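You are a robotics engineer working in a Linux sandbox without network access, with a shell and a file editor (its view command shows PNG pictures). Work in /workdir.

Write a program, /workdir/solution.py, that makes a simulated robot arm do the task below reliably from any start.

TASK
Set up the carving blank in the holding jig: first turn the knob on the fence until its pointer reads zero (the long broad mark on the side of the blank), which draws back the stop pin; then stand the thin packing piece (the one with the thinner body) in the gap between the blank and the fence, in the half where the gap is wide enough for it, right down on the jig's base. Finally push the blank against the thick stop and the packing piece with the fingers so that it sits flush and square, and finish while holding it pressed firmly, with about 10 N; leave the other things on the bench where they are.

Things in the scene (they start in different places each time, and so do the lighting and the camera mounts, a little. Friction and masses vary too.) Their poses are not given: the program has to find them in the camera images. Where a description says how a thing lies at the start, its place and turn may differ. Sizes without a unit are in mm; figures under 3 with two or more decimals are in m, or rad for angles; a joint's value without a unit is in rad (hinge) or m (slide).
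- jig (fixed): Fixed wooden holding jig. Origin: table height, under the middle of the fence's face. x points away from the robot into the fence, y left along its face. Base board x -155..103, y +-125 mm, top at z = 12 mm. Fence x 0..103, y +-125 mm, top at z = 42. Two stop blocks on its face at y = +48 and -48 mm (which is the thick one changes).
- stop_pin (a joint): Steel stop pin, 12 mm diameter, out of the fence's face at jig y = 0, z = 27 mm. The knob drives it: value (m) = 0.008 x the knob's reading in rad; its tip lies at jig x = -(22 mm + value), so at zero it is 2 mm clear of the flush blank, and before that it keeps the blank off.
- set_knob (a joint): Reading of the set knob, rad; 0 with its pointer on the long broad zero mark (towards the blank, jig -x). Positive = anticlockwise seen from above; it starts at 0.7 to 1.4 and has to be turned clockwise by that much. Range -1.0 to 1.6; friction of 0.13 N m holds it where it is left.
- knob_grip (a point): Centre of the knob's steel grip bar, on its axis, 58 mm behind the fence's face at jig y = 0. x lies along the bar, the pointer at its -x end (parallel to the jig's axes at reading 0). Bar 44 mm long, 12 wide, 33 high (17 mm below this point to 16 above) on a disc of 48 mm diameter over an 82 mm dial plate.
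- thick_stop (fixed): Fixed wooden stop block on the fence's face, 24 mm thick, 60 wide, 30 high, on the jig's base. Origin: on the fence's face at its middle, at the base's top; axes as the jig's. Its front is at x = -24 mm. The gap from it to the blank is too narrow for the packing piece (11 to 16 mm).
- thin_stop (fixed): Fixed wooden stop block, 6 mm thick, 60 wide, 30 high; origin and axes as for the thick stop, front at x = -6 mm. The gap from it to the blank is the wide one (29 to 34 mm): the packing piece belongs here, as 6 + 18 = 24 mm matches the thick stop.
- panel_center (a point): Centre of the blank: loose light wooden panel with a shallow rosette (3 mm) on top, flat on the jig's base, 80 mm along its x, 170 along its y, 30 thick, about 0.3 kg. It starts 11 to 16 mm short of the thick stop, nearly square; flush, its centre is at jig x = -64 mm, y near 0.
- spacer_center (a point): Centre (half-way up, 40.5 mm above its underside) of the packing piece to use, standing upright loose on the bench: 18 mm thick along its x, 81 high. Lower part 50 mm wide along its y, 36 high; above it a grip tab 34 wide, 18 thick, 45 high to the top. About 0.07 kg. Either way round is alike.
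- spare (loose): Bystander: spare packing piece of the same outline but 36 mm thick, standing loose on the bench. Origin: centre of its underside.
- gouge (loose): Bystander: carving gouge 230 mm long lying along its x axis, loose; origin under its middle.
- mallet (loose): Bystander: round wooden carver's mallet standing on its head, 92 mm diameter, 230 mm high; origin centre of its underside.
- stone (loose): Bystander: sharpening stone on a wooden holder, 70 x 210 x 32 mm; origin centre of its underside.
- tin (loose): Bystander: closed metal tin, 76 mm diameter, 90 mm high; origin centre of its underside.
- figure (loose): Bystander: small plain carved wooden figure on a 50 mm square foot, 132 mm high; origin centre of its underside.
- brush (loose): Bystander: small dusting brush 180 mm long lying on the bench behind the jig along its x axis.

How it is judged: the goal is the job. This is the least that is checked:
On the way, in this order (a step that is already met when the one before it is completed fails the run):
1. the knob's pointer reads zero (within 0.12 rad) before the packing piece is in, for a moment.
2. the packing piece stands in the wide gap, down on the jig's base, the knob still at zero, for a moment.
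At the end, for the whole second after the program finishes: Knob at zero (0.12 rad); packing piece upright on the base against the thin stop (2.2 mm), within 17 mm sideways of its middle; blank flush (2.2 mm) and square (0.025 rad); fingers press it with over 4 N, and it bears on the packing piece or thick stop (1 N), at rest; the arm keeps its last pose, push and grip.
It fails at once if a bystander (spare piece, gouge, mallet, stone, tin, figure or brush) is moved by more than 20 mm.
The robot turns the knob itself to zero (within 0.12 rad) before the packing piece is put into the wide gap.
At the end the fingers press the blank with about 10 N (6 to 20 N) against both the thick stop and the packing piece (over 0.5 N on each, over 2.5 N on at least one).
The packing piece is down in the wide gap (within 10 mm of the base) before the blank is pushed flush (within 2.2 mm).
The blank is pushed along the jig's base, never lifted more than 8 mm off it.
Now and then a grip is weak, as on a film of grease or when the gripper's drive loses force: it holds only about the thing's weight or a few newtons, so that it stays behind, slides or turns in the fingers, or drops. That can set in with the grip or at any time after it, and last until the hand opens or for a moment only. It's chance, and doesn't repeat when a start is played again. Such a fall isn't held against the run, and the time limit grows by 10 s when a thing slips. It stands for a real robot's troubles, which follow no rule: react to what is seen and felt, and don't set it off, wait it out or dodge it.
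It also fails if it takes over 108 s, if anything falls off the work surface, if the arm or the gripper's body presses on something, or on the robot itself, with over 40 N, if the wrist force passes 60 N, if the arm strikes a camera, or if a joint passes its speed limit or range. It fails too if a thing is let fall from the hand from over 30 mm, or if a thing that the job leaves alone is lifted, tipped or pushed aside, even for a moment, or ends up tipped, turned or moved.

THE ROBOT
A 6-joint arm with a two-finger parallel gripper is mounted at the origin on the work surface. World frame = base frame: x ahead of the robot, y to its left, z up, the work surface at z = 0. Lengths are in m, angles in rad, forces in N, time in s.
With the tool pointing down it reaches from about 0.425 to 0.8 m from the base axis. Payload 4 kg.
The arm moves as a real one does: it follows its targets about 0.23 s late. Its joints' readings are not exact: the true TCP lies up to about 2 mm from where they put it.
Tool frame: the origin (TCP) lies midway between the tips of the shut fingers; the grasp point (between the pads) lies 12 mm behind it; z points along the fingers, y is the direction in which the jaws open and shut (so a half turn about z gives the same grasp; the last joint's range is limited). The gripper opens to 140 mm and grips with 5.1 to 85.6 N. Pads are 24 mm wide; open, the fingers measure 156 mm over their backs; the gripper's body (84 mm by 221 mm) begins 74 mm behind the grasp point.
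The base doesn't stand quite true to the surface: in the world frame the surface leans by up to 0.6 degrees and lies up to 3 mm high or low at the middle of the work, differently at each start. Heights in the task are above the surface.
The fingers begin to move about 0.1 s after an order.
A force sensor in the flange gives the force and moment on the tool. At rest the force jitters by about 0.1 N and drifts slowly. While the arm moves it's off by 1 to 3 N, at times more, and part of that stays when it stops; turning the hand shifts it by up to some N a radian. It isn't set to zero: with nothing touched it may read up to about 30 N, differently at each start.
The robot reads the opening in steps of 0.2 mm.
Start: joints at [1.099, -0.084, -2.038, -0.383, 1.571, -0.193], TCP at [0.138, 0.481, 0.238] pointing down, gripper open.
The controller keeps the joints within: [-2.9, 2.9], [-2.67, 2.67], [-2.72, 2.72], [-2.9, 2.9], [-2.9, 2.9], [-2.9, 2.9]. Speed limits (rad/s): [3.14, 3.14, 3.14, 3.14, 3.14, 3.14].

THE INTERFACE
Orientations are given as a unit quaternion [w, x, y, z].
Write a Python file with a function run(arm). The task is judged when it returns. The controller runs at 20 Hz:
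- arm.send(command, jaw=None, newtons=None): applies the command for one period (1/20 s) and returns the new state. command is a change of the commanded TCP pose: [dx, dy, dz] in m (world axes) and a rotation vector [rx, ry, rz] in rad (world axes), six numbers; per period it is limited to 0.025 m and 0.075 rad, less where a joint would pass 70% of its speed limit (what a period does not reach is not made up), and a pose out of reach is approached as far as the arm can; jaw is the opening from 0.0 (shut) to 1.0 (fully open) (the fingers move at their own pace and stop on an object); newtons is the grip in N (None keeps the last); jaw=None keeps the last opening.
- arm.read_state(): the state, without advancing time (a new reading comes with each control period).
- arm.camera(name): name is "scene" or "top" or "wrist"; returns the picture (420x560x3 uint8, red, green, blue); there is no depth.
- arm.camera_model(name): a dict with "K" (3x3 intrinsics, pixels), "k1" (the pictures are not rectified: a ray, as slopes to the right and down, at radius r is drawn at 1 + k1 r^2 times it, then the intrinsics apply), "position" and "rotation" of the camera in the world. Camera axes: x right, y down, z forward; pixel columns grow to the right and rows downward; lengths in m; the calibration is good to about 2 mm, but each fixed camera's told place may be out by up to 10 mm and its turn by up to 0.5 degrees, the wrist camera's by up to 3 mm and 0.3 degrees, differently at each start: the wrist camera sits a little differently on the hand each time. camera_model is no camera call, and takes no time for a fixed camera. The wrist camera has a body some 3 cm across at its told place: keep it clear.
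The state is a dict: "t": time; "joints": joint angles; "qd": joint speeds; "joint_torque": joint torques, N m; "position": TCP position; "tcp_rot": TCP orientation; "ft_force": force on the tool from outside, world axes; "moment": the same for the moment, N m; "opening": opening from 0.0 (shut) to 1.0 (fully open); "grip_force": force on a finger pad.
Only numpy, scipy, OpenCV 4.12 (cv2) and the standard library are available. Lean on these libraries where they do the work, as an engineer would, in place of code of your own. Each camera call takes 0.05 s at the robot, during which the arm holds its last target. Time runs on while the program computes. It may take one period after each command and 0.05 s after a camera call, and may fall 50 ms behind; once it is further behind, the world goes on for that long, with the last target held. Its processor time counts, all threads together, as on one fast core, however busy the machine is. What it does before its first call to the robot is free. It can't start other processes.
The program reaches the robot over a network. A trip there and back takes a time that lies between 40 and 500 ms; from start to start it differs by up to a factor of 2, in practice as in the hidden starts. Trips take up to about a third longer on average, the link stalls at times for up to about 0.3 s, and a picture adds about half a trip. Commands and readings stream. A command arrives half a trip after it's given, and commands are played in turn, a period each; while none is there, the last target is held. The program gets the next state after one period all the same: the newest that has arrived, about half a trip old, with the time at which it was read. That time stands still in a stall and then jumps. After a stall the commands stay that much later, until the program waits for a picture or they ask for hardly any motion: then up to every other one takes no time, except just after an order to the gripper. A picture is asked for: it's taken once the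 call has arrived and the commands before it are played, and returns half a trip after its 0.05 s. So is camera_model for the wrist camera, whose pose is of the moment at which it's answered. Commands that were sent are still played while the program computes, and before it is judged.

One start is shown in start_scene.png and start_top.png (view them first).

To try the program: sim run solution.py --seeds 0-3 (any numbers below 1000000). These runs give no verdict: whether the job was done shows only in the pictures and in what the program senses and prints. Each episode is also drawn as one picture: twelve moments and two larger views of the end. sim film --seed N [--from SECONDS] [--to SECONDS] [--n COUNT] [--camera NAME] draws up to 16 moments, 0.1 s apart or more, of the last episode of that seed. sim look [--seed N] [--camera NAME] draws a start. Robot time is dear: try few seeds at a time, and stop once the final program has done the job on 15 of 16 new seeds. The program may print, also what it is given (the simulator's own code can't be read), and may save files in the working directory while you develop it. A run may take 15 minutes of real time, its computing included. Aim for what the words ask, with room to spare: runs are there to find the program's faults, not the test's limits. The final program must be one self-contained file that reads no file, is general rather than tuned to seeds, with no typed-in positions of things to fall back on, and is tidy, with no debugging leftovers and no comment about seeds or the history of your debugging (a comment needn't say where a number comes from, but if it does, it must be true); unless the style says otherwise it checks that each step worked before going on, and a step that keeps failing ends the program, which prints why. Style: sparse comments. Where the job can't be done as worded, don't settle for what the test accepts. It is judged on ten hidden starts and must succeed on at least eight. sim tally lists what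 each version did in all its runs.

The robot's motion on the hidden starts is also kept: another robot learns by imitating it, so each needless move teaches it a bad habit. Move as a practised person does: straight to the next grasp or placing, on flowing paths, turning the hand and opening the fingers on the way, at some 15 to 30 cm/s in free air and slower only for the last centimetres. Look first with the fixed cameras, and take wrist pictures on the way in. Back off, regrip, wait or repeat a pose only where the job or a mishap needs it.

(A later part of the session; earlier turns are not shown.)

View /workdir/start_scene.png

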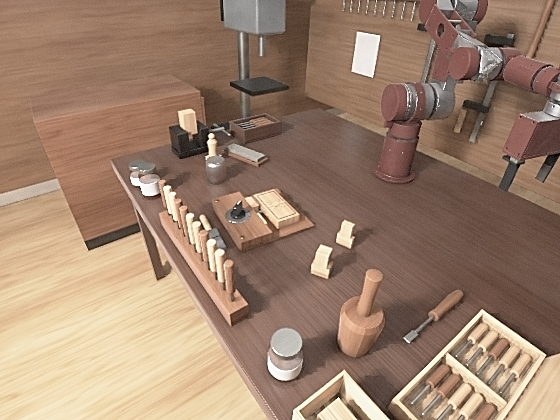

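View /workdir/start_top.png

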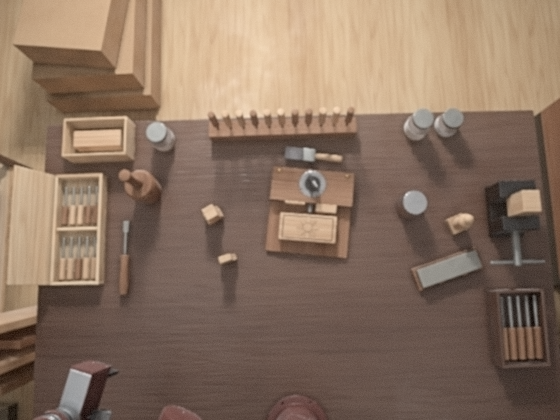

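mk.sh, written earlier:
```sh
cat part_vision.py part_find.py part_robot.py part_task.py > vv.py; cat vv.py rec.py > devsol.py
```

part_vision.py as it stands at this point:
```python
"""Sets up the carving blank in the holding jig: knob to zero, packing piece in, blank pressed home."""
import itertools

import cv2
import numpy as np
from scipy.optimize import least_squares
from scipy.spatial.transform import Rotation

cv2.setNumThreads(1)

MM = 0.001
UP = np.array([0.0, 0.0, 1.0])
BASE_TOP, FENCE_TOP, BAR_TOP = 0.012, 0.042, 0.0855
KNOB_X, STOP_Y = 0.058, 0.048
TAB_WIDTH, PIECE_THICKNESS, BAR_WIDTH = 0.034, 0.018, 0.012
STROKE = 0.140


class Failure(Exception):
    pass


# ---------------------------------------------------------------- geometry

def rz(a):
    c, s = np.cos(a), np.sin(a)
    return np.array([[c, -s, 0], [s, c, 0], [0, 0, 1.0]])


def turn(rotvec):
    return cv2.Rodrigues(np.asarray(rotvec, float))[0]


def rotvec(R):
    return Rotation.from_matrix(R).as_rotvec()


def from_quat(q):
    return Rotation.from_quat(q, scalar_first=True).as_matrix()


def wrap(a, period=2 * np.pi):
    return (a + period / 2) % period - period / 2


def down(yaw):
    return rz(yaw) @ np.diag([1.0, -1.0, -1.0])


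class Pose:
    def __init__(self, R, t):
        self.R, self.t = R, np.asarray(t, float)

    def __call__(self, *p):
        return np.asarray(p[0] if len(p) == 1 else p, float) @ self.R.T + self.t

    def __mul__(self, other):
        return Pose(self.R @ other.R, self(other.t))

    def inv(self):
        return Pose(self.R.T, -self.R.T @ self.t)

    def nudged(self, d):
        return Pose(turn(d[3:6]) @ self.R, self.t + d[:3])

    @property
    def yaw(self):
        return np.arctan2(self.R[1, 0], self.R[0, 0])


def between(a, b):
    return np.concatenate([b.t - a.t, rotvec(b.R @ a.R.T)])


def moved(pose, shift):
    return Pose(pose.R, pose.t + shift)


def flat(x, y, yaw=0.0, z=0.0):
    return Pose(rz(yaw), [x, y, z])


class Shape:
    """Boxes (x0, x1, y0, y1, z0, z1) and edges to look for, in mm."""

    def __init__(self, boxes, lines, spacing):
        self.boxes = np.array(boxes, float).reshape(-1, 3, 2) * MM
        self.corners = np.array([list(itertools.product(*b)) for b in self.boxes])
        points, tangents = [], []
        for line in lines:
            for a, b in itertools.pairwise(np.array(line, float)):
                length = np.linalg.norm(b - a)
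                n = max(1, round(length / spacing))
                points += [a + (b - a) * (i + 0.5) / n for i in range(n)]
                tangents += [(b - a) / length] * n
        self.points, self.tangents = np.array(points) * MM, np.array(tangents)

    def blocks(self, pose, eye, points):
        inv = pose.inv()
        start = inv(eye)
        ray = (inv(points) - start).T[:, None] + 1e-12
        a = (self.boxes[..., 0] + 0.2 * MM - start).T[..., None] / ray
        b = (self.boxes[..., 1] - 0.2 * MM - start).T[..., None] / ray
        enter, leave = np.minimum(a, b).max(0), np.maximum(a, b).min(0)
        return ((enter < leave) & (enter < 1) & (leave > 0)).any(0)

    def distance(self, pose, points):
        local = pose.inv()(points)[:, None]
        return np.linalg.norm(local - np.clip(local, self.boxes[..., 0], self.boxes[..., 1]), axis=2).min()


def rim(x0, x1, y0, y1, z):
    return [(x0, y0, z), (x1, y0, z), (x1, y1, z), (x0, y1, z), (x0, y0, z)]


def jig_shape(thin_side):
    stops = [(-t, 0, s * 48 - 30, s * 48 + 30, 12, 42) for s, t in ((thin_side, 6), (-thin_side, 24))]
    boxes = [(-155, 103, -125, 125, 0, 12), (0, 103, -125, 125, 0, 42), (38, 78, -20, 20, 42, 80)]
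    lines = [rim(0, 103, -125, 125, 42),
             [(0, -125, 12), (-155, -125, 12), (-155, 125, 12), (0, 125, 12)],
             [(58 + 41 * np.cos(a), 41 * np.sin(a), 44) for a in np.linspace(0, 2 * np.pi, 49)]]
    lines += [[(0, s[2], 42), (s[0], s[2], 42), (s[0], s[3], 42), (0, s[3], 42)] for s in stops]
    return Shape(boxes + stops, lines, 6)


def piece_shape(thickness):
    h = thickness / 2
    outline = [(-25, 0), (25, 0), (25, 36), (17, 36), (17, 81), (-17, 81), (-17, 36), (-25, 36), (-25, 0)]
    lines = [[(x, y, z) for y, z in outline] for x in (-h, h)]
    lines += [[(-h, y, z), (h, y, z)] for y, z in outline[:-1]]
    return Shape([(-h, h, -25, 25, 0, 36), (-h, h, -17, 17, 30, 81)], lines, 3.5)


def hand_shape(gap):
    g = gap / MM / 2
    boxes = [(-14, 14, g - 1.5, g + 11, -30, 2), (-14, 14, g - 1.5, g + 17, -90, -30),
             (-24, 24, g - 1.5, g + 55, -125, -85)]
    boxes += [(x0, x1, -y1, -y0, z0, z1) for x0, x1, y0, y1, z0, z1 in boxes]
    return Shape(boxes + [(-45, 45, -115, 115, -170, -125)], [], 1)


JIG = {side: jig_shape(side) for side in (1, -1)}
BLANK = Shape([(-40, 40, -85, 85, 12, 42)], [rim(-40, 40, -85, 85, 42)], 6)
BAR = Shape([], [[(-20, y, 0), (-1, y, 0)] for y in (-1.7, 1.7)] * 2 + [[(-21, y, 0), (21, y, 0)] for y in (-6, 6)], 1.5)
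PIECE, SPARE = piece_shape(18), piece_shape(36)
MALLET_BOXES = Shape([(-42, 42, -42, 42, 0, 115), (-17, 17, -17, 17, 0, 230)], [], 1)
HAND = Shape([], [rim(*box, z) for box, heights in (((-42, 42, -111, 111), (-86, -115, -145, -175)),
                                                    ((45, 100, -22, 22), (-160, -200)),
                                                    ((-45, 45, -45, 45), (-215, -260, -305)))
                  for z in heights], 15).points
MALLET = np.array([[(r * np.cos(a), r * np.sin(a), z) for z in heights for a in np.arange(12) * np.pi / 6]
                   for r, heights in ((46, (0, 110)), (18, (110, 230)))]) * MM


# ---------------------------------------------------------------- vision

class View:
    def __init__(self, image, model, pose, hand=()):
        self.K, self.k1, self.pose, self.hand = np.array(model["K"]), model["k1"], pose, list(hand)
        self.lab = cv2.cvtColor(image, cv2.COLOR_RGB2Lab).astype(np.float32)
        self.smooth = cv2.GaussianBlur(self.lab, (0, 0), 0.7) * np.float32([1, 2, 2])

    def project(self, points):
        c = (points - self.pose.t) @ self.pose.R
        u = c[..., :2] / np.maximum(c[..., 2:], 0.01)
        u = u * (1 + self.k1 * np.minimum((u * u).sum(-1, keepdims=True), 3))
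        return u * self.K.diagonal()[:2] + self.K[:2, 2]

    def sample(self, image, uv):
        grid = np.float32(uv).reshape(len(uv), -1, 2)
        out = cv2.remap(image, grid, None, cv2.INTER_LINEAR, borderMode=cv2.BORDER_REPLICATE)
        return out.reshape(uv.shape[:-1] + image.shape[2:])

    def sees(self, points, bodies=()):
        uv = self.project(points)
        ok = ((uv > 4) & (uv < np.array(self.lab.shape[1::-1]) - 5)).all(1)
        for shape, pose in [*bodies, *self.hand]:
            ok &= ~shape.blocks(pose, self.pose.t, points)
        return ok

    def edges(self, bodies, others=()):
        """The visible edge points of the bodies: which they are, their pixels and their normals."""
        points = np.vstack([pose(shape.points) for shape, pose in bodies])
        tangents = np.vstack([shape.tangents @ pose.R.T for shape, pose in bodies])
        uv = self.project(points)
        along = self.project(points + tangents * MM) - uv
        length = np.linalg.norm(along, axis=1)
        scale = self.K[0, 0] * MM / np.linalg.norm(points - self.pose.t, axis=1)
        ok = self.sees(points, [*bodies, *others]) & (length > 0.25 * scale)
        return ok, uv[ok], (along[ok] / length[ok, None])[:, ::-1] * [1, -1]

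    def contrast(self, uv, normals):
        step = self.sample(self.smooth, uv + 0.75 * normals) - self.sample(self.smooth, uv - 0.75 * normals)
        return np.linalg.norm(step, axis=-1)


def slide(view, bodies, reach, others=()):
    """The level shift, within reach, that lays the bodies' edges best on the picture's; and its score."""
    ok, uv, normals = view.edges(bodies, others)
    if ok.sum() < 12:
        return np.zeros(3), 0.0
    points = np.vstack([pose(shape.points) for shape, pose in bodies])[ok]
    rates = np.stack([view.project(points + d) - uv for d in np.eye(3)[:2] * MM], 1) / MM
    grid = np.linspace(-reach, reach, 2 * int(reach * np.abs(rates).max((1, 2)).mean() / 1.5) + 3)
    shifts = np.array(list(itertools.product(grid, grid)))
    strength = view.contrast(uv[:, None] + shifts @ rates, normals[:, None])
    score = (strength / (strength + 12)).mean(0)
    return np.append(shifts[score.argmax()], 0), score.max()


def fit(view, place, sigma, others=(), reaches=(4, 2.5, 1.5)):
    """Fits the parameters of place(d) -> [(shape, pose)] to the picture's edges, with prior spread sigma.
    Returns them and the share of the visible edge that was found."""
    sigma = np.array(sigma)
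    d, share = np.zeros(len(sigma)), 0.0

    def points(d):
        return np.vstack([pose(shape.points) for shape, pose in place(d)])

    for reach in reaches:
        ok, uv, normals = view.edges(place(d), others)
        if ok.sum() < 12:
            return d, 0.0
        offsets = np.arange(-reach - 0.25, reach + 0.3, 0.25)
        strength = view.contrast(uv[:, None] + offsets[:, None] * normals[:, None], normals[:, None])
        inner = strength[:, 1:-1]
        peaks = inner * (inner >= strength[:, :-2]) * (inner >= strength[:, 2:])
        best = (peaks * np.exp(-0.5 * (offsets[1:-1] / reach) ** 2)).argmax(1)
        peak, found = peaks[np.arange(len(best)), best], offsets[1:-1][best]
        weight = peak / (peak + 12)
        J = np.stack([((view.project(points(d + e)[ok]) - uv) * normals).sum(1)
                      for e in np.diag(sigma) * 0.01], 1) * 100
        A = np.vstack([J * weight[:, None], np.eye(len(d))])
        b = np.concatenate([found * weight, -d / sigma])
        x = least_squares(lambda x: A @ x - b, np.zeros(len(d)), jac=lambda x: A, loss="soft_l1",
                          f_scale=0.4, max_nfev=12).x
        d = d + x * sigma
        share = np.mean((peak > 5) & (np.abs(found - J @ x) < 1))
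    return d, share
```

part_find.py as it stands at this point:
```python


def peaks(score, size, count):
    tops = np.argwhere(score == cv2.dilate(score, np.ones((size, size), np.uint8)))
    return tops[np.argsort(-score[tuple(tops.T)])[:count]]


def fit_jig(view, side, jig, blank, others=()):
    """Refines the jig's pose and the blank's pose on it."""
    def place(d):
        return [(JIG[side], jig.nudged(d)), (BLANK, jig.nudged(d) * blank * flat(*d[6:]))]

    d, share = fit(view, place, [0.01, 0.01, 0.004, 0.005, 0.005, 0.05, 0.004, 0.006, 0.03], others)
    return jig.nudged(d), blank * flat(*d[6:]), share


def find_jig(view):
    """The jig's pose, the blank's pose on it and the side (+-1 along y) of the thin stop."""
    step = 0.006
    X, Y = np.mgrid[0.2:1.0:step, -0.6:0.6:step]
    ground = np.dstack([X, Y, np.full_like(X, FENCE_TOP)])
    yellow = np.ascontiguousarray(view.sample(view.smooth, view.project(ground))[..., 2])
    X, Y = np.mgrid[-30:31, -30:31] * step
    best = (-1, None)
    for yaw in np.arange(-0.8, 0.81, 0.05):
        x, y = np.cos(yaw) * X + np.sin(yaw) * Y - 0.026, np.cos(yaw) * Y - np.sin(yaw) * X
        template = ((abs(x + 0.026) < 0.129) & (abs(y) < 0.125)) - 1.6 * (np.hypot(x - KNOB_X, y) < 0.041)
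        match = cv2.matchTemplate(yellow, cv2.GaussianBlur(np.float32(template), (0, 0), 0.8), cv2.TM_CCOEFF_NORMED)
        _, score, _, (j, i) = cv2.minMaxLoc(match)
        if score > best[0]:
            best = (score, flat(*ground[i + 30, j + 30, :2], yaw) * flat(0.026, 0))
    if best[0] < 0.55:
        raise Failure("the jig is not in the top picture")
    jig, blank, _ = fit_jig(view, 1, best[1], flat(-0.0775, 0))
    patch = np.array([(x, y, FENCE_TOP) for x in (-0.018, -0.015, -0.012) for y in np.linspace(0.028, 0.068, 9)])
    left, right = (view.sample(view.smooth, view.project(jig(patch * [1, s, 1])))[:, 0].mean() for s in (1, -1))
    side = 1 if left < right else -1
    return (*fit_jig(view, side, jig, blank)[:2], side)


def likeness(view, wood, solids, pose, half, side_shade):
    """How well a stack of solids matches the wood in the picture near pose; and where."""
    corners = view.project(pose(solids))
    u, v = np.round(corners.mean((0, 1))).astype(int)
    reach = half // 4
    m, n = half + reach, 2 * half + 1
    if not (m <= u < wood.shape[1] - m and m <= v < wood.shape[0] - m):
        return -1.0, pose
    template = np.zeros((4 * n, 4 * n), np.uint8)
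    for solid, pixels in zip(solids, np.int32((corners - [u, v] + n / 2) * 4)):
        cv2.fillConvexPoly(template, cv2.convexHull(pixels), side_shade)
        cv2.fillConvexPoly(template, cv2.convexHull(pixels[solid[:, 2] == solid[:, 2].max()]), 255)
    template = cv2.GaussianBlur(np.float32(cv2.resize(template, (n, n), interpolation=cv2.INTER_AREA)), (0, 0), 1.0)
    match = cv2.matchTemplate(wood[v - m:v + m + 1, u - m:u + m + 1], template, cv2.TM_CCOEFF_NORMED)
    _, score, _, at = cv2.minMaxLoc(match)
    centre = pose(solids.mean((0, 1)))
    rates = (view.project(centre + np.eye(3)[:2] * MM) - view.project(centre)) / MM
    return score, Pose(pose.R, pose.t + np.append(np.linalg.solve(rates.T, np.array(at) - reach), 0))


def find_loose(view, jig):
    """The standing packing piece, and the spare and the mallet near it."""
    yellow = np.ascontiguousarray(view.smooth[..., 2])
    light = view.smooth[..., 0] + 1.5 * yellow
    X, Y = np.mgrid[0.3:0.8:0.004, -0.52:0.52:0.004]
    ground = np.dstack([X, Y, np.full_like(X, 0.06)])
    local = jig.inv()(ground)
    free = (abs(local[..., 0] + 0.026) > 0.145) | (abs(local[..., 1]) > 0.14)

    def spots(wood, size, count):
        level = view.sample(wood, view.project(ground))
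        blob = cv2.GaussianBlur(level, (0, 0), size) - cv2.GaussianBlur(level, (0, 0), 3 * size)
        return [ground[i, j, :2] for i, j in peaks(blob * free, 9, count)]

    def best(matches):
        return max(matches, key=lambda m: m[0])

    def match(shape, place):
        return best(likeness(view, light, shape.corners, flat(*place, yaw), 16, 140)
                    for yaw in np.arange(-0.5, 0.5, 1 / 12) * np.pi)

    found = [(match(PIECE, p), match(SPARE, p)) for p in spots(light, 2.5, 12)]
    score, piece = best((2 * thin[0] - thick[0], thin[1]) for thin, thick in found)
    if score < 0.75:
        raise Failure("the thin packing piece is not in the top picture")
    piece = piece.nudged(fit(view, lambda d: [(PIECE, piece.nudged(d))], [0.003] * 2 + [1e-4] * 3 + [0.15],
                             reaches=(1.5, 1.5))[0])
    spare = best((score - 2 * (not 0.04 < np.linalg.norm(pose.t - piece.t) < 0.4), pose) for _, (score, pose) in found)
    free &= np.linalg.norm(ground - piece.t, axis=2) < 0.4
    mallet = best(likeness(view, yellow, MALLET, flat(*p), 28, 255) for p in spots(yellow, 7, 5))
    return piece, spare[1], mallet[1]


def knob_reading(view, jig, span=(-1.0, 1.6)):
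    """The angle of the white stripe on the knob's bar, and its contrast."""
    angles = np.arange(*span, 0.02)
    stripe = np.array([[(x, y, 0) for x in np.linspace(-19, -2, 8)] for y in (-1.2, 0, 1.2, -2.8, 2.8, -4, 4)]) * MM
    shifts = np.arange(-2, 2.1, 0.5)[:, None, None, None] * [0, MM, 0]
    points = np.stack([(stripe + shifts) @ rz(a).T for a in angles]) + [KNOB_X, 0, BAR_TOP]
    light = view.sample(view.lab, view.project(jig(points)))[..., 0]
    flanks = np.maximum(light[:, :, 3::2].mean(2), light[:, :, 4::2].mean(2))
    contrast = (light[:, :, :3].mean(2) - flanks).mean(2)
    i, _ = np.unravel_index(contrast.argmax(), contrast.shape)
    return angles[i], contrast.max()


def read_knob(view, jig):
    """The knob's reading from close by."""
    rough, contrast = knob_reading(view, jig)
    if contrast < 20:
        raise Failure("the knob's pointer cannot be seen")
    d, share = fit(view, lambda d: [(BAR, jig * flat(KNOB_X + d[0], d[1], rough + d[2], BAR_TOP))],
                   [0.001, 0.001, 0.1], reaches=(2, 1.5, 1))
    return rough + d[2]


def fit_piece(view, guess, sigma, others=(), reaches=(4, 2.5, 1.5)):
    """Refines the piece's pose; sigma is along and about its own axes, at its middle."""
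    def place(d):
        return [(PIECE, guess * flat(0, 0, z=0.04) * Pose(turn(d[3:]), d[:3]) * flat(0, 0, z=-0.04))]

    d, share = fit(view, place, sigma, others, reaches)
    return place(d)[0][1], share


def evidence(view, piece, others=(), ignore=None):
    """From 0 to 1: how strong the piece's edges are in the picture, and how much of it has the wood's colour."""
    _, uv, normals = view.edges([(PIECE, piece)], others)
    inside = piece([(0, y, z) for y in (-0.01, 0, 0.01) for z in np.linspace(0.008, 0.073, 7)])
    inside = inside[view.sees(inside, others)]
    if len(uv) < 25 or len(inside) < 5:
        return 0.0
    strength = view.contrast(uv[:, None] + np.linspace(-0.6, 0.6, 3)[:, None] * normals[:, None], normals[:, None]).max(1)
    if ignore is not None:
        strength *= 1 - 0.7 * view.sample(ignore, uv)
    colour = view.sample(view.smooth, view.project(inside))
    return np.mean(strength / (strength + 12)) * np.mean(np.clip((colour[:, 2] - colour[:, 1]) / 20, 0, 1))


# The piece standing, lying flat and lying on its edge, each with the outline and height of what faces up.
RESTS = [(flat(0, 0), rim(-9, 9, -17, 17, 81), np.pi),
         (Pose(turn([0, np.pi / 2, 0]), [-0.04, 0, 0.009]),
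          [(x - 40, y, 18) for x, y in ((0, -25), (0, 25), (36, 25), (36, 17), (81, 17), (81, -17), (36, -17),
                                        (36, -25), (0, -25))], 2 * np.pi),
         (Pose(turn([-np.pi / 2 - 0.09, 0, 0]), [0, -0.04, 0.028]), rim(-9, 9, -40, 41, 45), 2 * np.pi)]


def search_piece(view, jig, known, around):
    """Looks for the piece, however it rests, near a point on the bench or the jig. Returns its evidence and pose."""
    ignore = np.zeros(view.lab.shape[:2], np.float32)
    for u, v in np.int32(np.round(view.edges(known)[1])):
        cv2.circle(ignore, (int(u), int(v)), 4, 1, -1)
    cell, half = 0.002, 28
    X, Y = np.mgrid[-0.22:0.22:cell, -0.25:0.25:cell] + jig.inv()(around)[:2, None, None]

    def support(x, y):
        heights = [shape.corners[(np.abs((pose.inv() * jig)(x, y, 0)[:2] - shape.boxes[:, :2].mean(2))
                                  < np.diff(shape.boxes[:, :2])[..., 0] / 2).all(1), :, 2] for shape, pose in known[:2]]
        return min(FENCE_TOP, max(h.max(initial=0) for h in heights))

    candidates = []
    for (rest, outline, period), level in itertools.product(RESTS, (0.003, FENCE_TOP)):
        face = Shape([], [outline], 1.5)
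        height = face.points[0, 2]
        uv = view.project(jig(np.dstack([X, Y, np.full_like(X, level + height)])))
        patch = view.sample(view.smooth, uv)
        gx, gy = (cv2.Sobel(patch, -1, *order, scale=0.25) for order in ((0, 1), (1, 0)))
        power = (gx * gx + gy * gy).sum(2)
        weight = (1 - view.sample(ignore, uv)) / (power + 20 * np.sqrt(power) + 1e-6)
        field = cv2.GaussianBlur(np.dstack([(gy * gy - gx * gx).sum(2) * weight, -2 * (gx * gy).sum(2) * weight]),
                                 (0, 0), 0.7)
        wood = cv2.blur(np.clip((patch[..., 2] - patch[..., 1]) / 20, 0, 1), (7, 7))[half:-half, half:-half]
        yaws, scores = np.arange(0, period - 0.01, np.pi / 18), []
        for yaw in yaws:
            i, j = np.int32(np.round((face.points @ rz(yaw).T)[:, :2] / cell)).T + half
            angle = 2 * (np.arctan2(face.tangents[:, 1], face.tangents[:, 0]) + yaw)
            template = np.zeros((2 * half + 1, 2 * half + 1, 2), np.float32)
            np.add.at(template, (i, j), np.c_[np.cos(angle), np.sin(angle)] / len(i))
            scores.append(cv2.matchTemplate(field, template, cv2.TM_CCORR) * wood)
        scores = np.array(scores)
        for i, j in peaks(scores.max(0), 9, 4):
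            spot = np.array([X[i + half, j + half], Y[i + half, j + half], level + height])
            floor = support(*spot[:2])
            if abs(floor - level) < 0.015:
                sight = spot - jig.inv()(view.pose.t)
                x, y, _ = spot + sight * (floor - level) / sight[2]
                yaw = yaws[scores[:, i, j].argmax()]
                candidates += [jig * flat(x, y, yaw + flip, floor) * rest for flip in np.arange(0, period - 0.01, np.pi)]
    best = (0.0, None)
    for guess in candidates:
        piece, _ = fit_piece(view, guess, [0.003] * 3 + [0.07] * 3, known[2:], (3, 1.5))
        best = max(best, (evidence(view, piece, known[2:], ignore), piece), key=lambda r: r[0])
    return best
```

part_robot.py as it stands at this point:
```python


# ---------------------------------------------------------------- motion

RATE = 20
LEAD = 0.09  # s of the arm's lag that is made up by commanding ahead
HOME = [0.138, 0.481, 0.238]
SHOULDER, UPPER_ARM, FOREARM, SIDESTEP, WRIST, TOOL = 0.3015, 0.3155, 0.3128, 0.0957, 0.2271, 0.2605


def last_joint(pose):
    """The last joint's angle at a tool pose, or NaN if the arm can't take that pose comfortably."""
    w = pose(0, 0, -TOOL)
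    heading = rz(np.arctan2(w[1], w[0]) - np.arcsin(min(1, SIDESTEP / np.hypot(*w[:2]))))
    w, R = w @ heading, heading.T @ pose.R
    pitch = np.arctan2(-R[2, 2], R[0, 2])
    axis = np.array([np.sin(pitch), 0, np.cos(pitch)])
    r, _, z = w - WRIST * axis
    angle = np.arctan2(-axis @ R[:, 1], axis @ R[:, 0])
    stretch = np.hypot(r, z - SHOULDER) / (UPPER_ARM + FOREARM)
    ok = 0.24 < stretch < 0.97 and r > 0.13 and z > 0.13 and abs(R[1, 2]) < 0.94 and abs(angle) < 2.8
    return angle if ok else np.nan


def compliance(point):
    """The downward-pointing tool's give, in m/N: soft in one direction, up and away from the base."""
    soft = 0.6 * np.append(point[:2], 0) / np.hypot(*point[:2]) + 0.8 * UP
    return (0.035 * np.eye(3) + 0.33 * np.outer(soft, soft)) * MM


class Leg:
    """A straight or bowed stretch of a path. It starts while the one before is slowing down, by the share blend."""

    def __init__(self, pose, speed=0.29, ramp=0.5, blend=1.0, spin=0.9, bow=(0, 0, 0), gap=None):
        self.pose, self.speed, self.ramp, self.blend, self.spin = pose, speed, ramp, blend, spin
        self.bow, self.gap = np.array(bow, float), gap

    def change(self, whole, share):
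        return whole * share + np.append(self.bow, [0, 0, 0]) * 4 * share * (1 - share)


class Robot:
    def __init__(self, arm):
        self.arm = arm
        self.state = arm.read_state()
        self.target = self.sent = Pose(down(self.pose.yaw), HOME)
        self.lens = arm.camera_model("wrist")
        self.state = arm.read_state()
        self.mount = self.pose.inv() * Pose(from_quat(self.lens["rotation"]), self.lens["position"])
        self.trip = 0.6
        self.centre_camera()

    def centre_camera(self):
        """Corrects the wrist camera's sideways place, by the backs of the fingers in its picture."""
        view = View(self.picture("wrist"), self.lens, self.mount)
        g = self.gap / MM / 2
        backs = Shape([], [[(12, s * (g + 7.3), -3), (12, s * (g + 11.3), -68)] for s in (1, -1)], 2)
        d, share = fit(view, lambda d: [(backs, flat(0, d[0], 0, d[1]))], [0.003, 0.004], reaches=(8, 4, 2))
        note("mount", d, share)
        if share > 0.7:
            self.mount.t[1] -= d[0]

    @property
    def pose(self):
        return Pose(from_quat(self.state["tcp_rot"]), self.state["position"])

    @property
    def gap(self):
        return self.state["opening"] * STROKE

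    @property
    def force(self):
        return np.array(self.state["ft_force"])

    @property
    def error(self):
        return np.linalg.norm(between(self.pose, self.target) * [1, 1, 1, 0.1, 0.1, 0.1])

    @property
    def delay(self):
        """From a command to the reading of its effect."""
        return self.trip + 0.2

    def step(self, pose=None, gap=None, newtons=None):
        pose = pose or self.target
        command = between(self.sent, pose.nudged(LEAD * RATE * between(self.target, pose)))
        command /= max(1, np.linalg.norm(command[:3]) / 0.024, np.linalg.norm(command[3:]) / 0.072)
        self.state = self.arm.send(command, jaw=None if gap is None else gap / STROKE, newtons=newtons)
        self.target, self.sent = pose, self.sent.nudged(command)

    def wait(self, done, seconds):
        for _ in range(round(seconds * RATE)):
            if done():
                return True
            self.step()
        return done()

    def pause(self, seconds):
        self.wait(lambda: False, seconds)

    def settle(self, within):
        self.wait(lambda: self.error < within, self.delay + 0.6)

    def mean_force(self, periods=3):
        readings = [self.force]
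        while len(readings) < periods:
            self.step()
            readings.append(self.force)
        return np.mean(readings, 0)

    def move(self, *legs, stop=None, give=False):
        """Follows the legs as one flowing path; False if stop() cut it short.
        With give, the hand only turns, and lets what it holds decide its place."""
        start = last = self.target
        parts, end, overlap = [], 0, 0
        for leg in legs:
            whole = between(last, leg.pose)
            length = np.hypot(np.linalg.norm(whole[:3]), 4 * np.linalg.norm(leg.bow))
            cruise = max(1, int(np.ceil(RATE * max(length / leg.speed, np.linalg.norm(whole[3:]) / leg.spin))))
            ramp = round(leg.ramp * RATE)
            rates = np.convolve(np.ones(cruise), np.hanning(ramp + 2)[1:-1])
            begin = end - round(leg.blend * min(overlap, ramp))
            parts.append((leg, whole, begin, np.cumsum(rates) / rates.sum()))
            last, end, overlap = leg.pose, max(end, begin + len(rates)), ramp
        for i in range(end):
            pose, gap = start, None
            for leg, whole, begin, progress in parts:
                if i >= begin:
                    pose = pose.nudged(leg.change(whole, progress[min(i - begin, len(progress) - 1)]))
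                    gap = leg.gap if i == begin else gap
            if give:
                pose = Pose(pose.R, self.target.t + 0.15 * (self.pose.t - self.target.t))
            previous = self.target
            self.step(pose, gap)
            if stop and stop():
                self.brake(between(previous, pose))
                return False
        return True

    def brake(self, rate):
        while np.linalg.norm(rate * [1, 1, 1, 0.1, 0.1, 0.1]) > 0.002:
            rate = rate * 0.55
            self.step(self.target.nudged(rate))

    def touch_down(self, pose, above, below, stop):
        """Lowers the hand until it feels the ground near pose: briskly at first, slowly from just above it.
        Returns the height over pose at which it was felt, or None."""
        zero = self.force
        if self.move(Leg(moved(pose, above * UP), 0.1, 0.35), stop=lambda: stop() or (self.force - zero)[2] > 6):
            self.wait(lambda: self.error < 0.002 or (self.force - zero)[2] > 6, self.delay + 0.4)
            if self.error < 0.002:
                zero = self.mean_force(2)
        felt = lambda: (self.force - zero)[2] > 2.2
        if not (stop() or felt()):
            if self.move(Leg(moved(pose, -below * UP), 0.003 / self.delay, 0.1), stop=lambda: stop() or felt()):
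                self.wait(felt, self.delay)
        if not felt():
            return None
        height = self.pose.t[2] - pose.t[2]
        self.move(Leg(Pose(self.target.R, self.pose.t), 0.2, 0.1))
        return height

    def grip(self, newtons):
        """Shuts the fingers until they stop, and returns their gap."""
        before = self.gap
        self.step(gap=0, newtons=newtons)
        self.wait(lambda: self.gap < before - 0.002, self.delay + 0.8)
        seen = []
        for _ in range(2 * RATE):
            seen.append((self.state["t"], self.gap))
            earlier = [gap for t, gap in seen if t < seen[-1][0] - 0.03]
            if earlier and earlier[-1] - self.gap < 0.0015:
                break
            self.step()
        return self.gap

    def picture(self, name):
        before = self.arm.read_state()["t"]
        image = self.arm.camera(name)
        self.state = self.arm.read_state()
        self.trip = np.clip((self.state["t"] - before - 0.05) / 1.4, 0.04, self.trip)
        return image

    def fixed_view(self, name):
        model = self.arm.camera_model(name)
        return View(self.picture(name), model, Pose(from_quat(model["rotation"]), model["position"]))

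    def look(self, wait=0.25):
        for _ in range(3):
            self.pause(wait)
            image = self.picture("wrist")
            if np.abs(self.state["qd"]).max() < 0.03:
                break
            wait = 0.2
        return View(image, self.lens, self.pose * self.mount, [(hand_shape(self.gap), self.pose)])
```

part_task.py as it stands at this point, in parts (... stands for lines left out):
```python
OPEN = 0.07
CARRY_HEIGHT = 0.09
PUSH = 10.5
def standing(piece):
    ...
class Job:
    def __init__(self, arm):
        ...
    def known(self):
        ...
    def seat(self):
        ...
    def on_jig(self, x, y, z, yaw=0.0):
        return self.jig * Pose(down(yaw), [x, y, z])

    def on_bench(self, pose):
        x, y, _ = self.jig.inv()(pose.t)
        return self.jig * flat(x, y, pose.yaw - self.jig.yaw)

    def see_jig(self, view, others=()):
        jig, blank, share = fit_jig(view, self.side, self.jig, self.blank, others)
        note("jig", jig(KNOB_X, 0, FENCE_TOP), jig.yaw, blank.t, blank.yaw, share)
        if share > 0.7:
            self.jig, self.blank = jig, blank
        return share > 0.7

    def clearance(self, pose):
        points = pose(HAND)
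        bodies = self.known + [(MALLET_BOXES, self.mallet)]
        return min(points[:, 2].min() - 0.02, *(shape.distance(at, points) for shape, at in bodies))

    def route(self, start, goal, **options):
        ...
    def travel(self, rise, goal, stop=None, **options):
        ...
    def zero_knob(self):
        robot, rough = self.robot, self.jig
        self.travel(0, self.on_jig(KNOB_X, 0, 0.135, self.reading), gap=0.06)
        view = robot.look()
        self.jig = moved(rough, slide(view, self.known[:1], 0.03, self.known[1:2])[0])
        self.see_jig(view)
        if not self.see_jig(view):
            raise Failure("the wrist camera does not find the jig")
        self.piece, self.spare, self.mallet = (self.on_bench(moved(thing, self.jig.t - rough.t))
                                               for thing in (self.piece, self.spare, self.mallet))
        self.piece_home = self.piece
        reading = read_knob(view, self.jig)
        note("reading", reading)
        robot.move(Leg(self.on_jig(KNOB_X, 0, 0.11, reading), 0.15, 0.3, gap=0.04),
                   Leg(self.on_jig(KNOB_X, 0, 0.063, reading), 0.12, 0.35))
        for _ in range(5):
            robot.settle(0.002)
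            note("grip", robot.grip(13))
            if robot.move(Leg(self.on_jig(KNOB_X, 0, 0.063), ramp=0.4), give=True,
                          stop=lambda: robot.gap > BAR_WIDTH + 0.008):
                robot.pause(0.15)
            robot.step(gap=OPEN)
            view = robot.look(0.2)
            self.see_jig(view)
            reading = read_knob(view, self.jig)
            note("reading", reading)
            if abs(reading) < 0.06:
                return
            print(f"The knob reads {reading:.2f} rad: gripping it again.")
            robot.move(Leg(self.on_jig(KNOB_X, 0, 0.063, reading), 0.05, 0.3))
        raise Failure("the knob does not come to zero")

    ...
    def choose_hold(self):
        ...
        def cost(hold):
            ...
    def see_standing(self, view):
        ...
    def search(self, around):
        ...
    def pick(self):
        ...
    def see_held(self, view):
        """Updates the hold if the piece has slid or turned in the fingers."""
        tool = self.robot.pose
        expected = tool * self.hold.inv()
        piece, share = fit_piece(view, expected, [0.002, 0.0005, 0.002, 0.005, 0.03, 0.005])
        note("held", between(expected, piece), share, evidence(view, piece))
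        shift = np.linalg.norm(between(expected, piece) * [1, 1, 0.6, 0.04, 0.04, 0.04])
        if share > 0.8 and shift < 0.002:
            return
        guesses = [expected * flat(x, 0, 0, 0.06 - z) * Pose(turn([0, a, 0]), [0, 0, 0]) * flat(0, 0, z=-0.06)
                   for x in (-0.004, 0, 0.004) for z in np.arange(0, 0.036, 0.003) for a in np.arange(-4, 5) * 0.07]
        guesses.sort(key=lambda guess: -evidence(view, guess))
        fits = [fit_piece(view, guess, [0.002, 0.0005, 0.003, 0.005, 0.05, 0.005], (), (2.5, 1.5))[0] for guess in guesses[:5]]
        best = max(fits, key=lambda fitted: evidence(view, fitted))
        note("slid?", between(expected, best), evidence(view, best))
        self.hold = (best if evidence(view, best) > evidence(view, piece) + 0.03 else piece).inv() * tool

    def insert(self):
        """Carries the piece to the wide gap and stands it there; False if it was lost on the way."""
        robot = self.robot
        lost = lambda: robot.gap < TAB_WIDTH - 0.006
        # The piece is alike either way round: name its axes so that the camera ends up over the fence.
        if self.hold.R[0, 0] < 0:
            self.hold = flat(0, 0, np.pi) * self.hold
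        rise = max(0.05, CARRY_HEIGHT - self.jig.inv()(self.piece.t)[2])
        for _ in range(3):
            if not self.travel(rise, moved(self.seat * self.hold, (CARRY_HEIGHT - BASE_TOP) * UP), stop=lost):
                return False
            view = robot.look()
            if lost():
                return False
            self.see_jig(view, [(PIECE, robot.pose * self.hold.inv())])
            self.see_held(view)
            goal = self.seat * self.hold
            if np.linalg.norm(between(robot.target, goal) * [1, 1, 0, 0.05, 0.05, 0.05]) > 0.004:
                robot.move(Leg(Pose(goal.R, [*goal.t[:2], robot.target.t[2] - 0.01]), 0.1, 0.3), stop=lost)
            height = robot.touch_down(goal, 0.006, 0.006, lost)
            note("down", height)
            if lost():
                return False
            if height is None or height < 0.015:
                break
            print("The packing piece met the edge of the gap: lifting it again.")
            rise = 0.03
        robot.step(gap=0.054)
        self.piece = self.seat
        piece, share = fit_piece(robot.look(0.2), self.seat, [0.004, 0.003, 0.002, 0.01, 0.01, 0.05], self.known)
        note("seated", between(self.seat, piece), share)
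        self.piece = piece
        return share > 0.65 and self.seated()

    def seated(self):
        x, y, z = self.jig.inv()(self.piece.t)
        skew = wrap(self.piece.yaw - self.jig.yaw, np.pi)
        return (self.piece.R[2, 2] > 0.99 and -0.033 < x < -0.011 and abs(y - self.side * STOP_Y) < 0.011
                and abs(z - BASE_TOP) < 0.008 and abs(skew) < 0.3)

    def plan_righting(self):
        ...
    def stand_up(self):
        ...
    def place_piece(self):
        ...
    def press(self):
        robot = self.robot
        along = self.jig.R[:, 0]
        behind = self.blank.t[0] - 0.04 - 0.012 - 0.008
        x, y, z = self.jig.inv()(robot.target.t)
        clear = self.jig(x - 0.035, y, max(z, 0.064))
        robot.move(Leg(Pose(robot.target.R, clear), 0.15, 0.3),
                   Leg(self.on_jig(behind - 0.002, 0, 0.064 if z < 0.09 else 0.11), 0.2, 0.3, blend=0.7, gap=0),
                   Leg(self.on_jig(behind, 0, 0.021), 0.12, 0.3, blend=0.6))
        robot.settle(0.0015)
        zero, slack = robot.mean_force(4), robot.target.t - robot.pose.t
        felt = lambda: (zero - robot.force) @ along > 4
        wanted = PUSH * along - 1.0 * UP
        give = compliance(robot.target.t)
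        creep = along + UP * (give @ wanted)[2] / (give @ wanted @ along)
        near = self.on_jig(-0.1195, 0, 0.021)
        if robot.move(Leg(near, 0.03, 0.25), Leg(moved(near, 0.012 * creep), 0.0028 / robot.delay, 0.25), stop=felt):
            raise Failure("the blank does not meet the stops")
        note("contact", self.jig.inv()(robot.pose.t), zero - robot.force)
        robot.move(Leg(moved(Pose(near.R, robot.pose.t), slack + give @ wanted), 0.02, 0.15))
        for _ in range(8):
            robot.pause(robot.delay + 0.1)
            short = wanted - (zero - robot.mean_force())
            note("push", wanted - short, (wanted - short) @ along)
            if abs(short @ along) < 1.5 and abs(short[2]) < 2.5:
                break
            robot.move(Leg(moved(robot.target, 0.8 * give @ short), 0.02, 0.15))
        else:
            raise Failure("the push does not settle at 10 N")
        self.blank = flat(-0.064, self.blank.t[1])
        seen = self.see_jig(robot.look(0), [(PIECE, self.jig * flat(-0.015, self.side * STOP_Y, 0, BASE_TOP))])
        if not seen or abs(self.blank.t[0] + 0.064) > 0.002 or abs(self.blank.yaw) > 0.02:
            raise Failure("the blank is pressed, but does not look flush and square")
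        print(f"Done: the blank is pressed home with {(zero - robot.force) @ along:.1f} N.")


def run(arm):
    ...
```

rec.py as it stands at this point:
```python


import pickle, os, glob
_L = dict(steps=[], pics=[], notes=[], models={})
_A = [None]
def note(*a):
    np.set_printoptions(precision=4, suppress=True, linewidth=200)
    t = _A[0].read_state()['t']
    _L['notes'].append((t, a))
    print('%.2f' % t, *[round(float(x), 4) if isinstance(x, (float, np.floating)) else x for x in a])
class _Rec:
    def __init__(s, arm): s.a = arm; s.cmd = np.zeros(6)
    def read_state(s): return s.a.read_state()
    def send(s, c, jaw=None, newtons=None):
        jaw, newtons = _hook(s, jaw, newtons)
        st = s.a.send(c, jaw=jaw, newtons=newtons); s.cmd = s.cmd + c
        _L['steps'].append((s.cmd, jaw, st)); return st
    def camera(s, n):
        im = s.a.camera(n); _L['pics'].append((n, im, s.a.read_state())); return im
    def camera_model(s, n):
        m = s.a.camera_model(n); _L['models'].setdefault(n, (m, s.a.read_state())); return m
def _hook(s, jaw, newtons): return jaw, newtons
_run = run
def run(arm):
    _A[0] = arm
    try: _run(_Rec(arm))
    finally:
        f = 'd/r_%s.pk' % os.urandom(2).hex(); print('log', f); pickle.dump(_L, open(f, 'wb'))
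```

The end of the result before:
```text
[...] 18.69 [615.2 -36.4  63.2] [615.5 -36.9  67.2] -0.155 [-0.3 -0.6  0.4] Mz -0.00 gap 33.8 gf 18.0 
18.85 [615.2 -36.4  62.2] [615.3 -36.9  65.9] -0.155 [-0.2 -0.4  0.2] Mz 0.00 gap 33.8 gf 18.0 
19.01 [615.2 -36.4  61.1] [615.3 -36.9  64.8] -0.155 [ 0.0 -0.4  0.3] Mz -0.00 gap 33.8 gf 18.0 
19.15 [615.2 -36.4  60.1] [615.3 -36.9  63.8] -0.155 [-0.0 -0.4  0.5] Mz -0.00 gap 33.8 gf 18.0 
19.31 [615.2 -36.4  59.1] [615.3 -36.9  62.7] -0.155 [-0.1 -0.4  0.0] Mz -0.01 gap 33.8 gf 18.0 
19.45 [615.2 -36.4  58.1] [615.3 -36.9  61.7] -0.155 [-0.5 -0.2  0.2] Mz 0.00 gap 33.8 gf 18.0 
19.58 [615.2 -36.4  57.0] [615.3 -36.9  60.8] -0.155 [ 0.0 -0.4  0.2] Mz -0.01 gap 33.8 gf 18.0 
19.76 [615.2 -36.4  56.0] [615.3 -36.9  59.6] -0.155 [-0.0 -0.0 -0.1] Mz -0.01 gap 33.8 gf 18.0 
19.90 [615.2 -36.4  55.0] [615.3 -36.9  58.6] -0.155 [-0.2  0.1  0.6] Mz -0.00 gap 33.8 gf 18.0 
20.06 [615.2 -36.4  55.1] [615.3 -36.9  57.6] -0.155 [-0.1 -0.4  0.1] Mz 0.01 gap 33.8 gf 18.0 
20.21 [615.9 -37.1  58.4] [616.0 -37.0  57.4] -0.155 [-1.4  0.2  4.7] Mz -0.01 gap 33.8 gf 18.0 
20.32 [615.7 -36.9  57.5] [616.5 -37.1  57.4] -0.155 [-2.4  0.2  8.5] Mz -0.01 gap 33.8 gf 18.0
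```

```bash
cd /workdir; python3 - <<'E'
def sub(s,a,b):
    assert a in s,a
    return s.replace(a,b)
def cut(s,a,b,new):
    i=s.index(a); j=s.index(b,i); return s[:i]+new+s[j:]
s=open('part_vision.py').read()
s=sub(s,"[rim(-40, 40, -85, 85, 42)], 6)","\n              [rim(-x, x, -y, y, 42) for x, y in ((40, 85), (34.2, 76.2), (31.6, 73.6))], 8)").replace("42)], \n","42)],\n")
s=sub(s,"JIG = {",'''def finger_outline(gap):
    g = gap / MM / 2
    return Shape([], [line for s in (1, -1) for line in (
        [(12, s * (g + 11.3), -67), (12, s * (g + 7.2), 0), (12, s * (g + 3), 0)],
        [(11, s * g, -1), (-11, s * g, -1), (-11, s * g, -51)])], 2)


def box_edges(shape):
    lines = [(a, b) for box in shape.corners / MM for a, b in itertools.combinations(box, 2) if (a != b).sum() == 1]
    return Shape(shape.boxes / MM, lines, 2)


JIG = {''')
open('part_vision.py','w').write(s)

s=open('part_find.py').read()
s=cut(s,"def fit_jig","def find_jig",'''def fit_jig(view, side, jig, blank, others=(), height=0.004, loose=0.004):
    """Refines the jig's pose and the blank's pose on it; height and loose are how far off level and place they may be."""
    level = flat(*jig.t[:2], jig.yaw)

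    def place(d):
        return [(JIG[side], level.nudged(d)), (BLANK, level.nudged(d) * blank * flat(*d[6:]))]

    d, share = fit(view, place, [0.01, 0.01, height, 0.005, 0.005, 0.05, loose, loose, 7 * loose], others,
                   start=between(level, jig))
    return level.nudged(d), blank * flat(*d[6:]), share


''')
s=sub(s,"flat(-0.0775, 0))","flat(-0.0775, 0), height=1e-4)")
s=sub(s,"fit_jig(view, side, jig, blank)[:2]","fit_jig(view, side, jig, blank, height=1e-4)[:2]")
open('part_find.py','w').write(s)
s=open('part_vision.py').read()
s=sub(s,"reaches=(4, 2.5, 1.5)):","reaches=(4, 2.5, 1.5), start=()):")
s=sub(s,"d, share = np.zeros(len(sigma)), 0.0","d, share = np.pad(np.array(start, float), (0, len(sigma) - len(start))), 0.0")
s=sub(s,'''        x = least_squares(lambda x: A @ x - b, np.zeros(len(d)), jac=lambda x: A, loss="soft_l1",
                          f_scale=0.4, max_nfev=12).x''','''        x = least_squares(lambda x: A @ x - b, np.zeros(len(d)), jac=lambda x: A, loss=loss, max_nfev=12).x''')
s=sub(s,'''    for reach in reaches:
        ok''','''    def loss(z):
        """Robust for the edges, quadratic for the prior."""
        t = 1 + z / 0.16
        rho = np.array([0.32 * (t ** 0.5 - 1), t ** -0.5, -t ** -1.5 / 0.32])
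        rho[:, -len(d):] = [z[-len(d):], np.ones(len(d)), np.zeros(len(d))]
        return rho

    for reach in reaches:
        ok''')
open('part_vision.py','w').write(s)

s=open('part_robot.py').read()
s=cut(s,"def compliance","class Leg","")
s=cut(s,"    def centre_camera","    @property",'''    def refine_mount(self):
        """Corrects the wrist camera's place on the hand by the fingers in its picture."""
        view, fingers = View(self.picture("wrist"), self.lens, self.mount), finger_outline(self.gap)
        shift, _ = slide(view, [(fingers, flat(0, 0))], 0.005)
        d, share = fit(view, lambda d: [(fingers, flat(*d))], [0.003, 0.003, 0.003, 0.002], (), (2.5, 2, 1.5), shift[:2])
        note("mount", d, share)
        if share > 0.75:
            self.mount = flat(*d).inv() * self.mount

''').replace("centre_camera","refine_mount")
open('part_robot.py','w').write(s)

s=open('part_task.py').read()
s=cut(s,"    def see_jig","    def clearance",'''    def see_jig(self, view, others=(), blank_reach=0.0):
        """Updates the jig's pose, and the blank's too if it may have moved by blank_reach."""
        jig, blank, share = fit_jig(view, self.side, self.jig, self.blank, others, loose=1e-5)
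        if blank_reach:
            shift, _ = slide(view, [(BLANK, jig * blank)], blank_reach, [(JIG[self.side], jig), *others])
            jig, blank, share = fit_jig(view, self.side, jig, moved(blank, shift @ jig.R * [1, 1, 0]), others)
        note("jig", jig(KNOB_X, 0, FENCE_TOP), jig.yaw, rotvec(rz(-jig.yaw) @ jig.R)[:2], blank.t, blank.yaw, share)
        if share > 0.65:
            self.jig, self.blank = jig, blank
        return share > 0.65

''')
s=sub(s,'''        self.see_jig(view)
        if not self.see_jig(view):''','''        if not self.see_jig(view, blank_reach=0.006):''')
s=sub(s,'''            self.see_jig(view)
            score''','''            self.see_jig(view, blank_reach=0.015)
            score''')
s=sub(s,"if share > 0.8 and shift < 0.002:","if share > 0.65 and shift < 0.0025:")
s=cut(s,"        robot.step(gap=0.054)","    def seated",'''        robot.step(gap=0.054)
        robot.pause(0.25)
        self.piece = self.seat
        return height is not None and height < 0.005

''')
s=cut(s,"        felt = lambda: (zero - robot.force) @ along > 4","        self.blank = flat(-0.064",'''        felt = lambda: (zero - robot.force) @ along > 4.5
        near, creep = self.on_jig(-0.1185, 0, 0.021), along + 0.2 * UP
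        if robot.move(Leg(near, 0.03, 0.25), Leg(moved(near, 0.012 * creep), 0.0022 / robot.delay, 0.25), stop=felt):
            raise Failure("the blank does not meet the stops")
        note("contact", self.jig.inv()(robot.pose.t), zero - robot.force)
        robot.move(Leg(Pose(near.R, robot.pose.t + slack + 0.0009 * creep), 0.02, 0.15))
        for _ in range(10):
            robot.pause(robot.delay + 0.15)
            force = zero - robot.mean_force()
            note("push", force, force @ along)
            # A little downward force keeps the blank on the base; much would let friction take the push.
            short, lift = PUSH - force @ along, force[2] + 1.5
            if abs(short) < 1.5 and abs(lift) < 2.5:
                break
            robot.move(Leg(moved(robot.target, (0.06 * short * creep - 0.06 * lift * UP) * MM), 0.02, 0.15))
        else:
            raise Failure("the push does not settle at 10 N")
''')
s=sub(s,"STOP_Y, 0, BASE_TOP))])","STOP_Y, 0, BASE_TOP))], 0.008)")
open('part_task.py','w').write(s)

s=open('rec.py').read()
s=sub(s,"def _hook(s, jaw, newtons): return jaw, newtons","""DROPS = []
_H = dict(n=0, left=0, held=0)
def _hook(s, jaw, newtons):
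    st = s.a.read_state()
    if _H['left']:
        _H['left'] -= 1
        return (0 if _H['left'] == 0 else None), None
    _H['held'] = _H['held'] + 1 if st['grip_force'] > 16 and 17 < st['grip_force'] < 20 and st['opening'] > .2 else 0
    if _H['n'] < len(DROPS) and _H['held'] >= DROPS[_H['n']]:
        _H['n'] += 1; _H['left'] = 5; _H['held'] = 0; note('INJECTED DROP', st['position'])
        return 0.038 / .14, None
    return jaw, newtons""")
open('rec.py','w').write(s)
E
sh mk.sh; sim run devsol.py --seeds 2,6,7
```

```text
seed 2: ran (35.25 s, 0.44 s of it while the program computed)
  peaks (forces smoothed over 0.04 s; joint_speed as a share of its limit): {'wrist_N': 36.5, 'joint_speed': 0.28}
  printed:
    0.77 mount [-0.0012  0.0014  0.0021  0.0002] 0.9861
    1.48 top [ 0.609  -0.1346  0.    ] -1 1.18 [ 0.6044  0.3098 -0.    ] [0.6729 0.2559 0.    ] [0.718  0.3767 0.    ] 0.2976
    5.51 jig [ 0.6577 -0.1453  0.0403] -0.1517 [ 0.0014 -0.0015] [-0.0788 -0.0007  0.    ] -0.0042 0.9752
    5.58 reading 1.1309
    7.44 grip 0.012
    10.04 jig [ 0.6573 -0.1451  0.0394] -0.1561 [0.0012 0.0007] [-0.0788 -0.0007  0.    ] -0.0042 0.89
    10.04 reading 0.0074
    13.14 piece [-0.0023 -0.0033  0.0011 -0.0014 -0.0026  0.093 ] 0.8852 0.7294
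    18.39 jig [ 0.6569 -0.1456  0.0384] -0.1538 [0.0009 0.0007] [-0.0788 -0.0007  0.    ] -0.0042 0.9767
    18.39 held [ 0.     -0.     -0.001  -0.0016 -0.0091 -0.0005] 0.9677 0.6851
    21.59 down 0.0007
    25.93 contact [-0.1159 -0.0005  0.0219] [ 5.3432 -1.2817 -3.4543]
    26.93 push [ 17.6516  -3.754  -16.9482] 18.0307
    27.83 push [2.2698 0.4951 1.5632] 2.166
    28.73 push [ 5.5472 -2.2055  1.0807] 5.8188
    29.61 push [11.3948 -4.4649 -5.587 ] 11.9484
    30.52 push [11.2973 -4.331  -6.1674] 11.8319
    31.44 push [ 9.3828 -3.6197 -4.4373] 9.8297
    32.34 push [ 6.0338 -2.2426 -0.2133] 6.3063
    33.24 push [ 8.7748 -3.419  -2.6695] 9.1969
    33.75 jig [ 0.658  -0.1431  0.0388] -0.1525 [0.0028 0.0025] [-0.0647  0.0001  0.    ] -0.0005 0.7906
    Done: the blank is pressed home with 9.0 N.
    log d/r_21f4.pk
seed 6: ran (34.88 s, 0.23 s of it while the program computed)
  peaks (forces smoothed over 0.04 s; joint_speed as a share of its limit): {'wrist_N': 40.15, 'joint_speed': 0.28}
  printed:
    0.61 mount [ 0.0008  0.0019  0.001  -0.0017] 1.0
    1.21 top [ 0.5694 -0.1068  0.    ] -1 1.24 [ 0.3904  0.2756 -0.    ] [0.688 0.199 0.   ] [0.6662 0.4098 0.    ] 0.2084
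    5.17 jig [ 0.6277 -0.1082  0.0444] -0.0368 [-0.0015  0.008 ] [-0.0773 -0.0059  0.    ] 0.0139 0.9658
    5.17 reading 1.2605
    7.03 grip 0.012
    9.72 jig [ 0.6284 -0.1078  0.0437] -0.0394 [-0.0006  0.0018] [-0.0773 -0.0059  0.    ] 0.0139 0.74
    9.72 reading 0.0256
    12.81 piece [ 0.0003  0.0006 -0.     -0.0002  0.0015 -0.0567] 0.9216 0.6722
    17.87 jig [ 0.627  -0.1071  0.0439] -0.0386 [-0.001  0.007] [-0.0773 -0.0059  0.    ] 0.0139 0.9864
    17.87 held [ 0.0006  0.0005  0.0004  0.0009 -0.0092  0.0004] 0.8958 0.679
    20.87 down 0.0004
    25.62 contact [-0.1151 -0.0005  0.022 ] [ 7.5346 -1.6824 -5.4005]
    26.53 push [ 13.6945  -2.9822 -12.994 ] 13.8896
    27.33 push [ 7.1361 -0.6008 -4.7586] 7.1869
    28.13 push [3.7016 1.0522 0.2229] 3.6566
    28.93 push [ 6.6996 -0.216   2.2251] 6.6873
    29.73 push [ 8.1866 -0.7046  1.7714] 8.1952
    30.52 push [12.6818 -2.199  -4.5117] 12.7883
    31.32 push [12.5974 -2.2396 -4.4558] 12.7052
    32.12 push [12.7857 -1.9637 -4.2645] 12.8813
    32.92 push [ 9.6718 -1.3354 -0.1542] 9.717
    33.44 jig [ 0.6277 -0.1057  0.0436] -0.0399 [-0.0001  0.0061] [-0.0639 -0.0062  0.    ] 0.0033 0.8926
    Done: the blank is pressed home with 10.2 N.
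    log d/r_19b2.pk
seed 7: ran (28.57 s, 0.33 s of it while the program computed)
  peaks (forces smoothed over 0.04 s; joint_speed as a share of its limit): {'wrist_N': 31.33, 'joint_speed': 0.28}
  printed:
    0.49 mount [ 0.0008  0.0004  0.0006 -0.0004] 0.9861
    0.98 top [0.6166 0.0416 0.    ] 1 1.12 [ 0.5212  0.2631 -0.    ] [0.697  0.2487 0.    ] [0.665  0.4107 0.    ] 0.2024
    4.55 jig [0.6707 0.0353 0.0442] -0.0945 [ 0.0003 -0.0015] [-0.0785 -0.0028  0.    ] 0.0003 0.9885
    4.55 reading 1.0693
    6.20 grip 0.012
    8.50 jig [0.6697 0.0359 0.0433] -0.103 [ 0.0026 -0.0002] [-0.0785 -0.0028  0.    ] 0.0003 0.7812
    8.50 reading 0.0332
    10.77 piece [-0.0003  0.0014  0.0005  0.0004 -0.0001  0.0313] 0.8812 0.6895
    14.97 jig [0.6712 0.0364 0.0434] -0.0953 [0.0057 0.0011] [-0.0785 -0.0028  0.    ] 0.0003 0.9733
    14.97 held [ 0.0007  0.0004 -0.0009 -0.0002 -0.0117  0.001 ] 0.86 0.7212
    17.66 down 0.0003
    21.88 contact [-0.1164 -0.0003  0.0215] [ 5.4793 -0.6113 -1.6755]
    22.77 push [ 14.5966  -1.137  -12.7732] 14.6528
    23.57 push [ 8.1658 -1.0762 -5.5601] 8.2373
    24.38 push [ 2.4695 -0.8288  1.8488] 2.5351
    25.17 push [ 5.9261 -1.064   2.0691] 5.9981
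    25.97 push [ 8.0816 -0.8916  0.1622] 8.1296
    26.77 push [11.0595 -1.1999 -3.06  ] 11.127
    27.12 jig [0.6709 0.0384 0.0426] -0.0982 [0.0028 0.0002] [-0.064  -0.0028  0.    ] 0.0019 0.8597
    Done: the blank is pressed home with 11.3 N.
    log d/r_4f2b.pk
seed 2 drawn, picture: /workdir/pics/film_11_2.png
seed 6 drawn, picture: /workdir/pics/film_11_6.png
seed 7 drawn, picture: /workdir/pics/film_11_7.png
3 run
```

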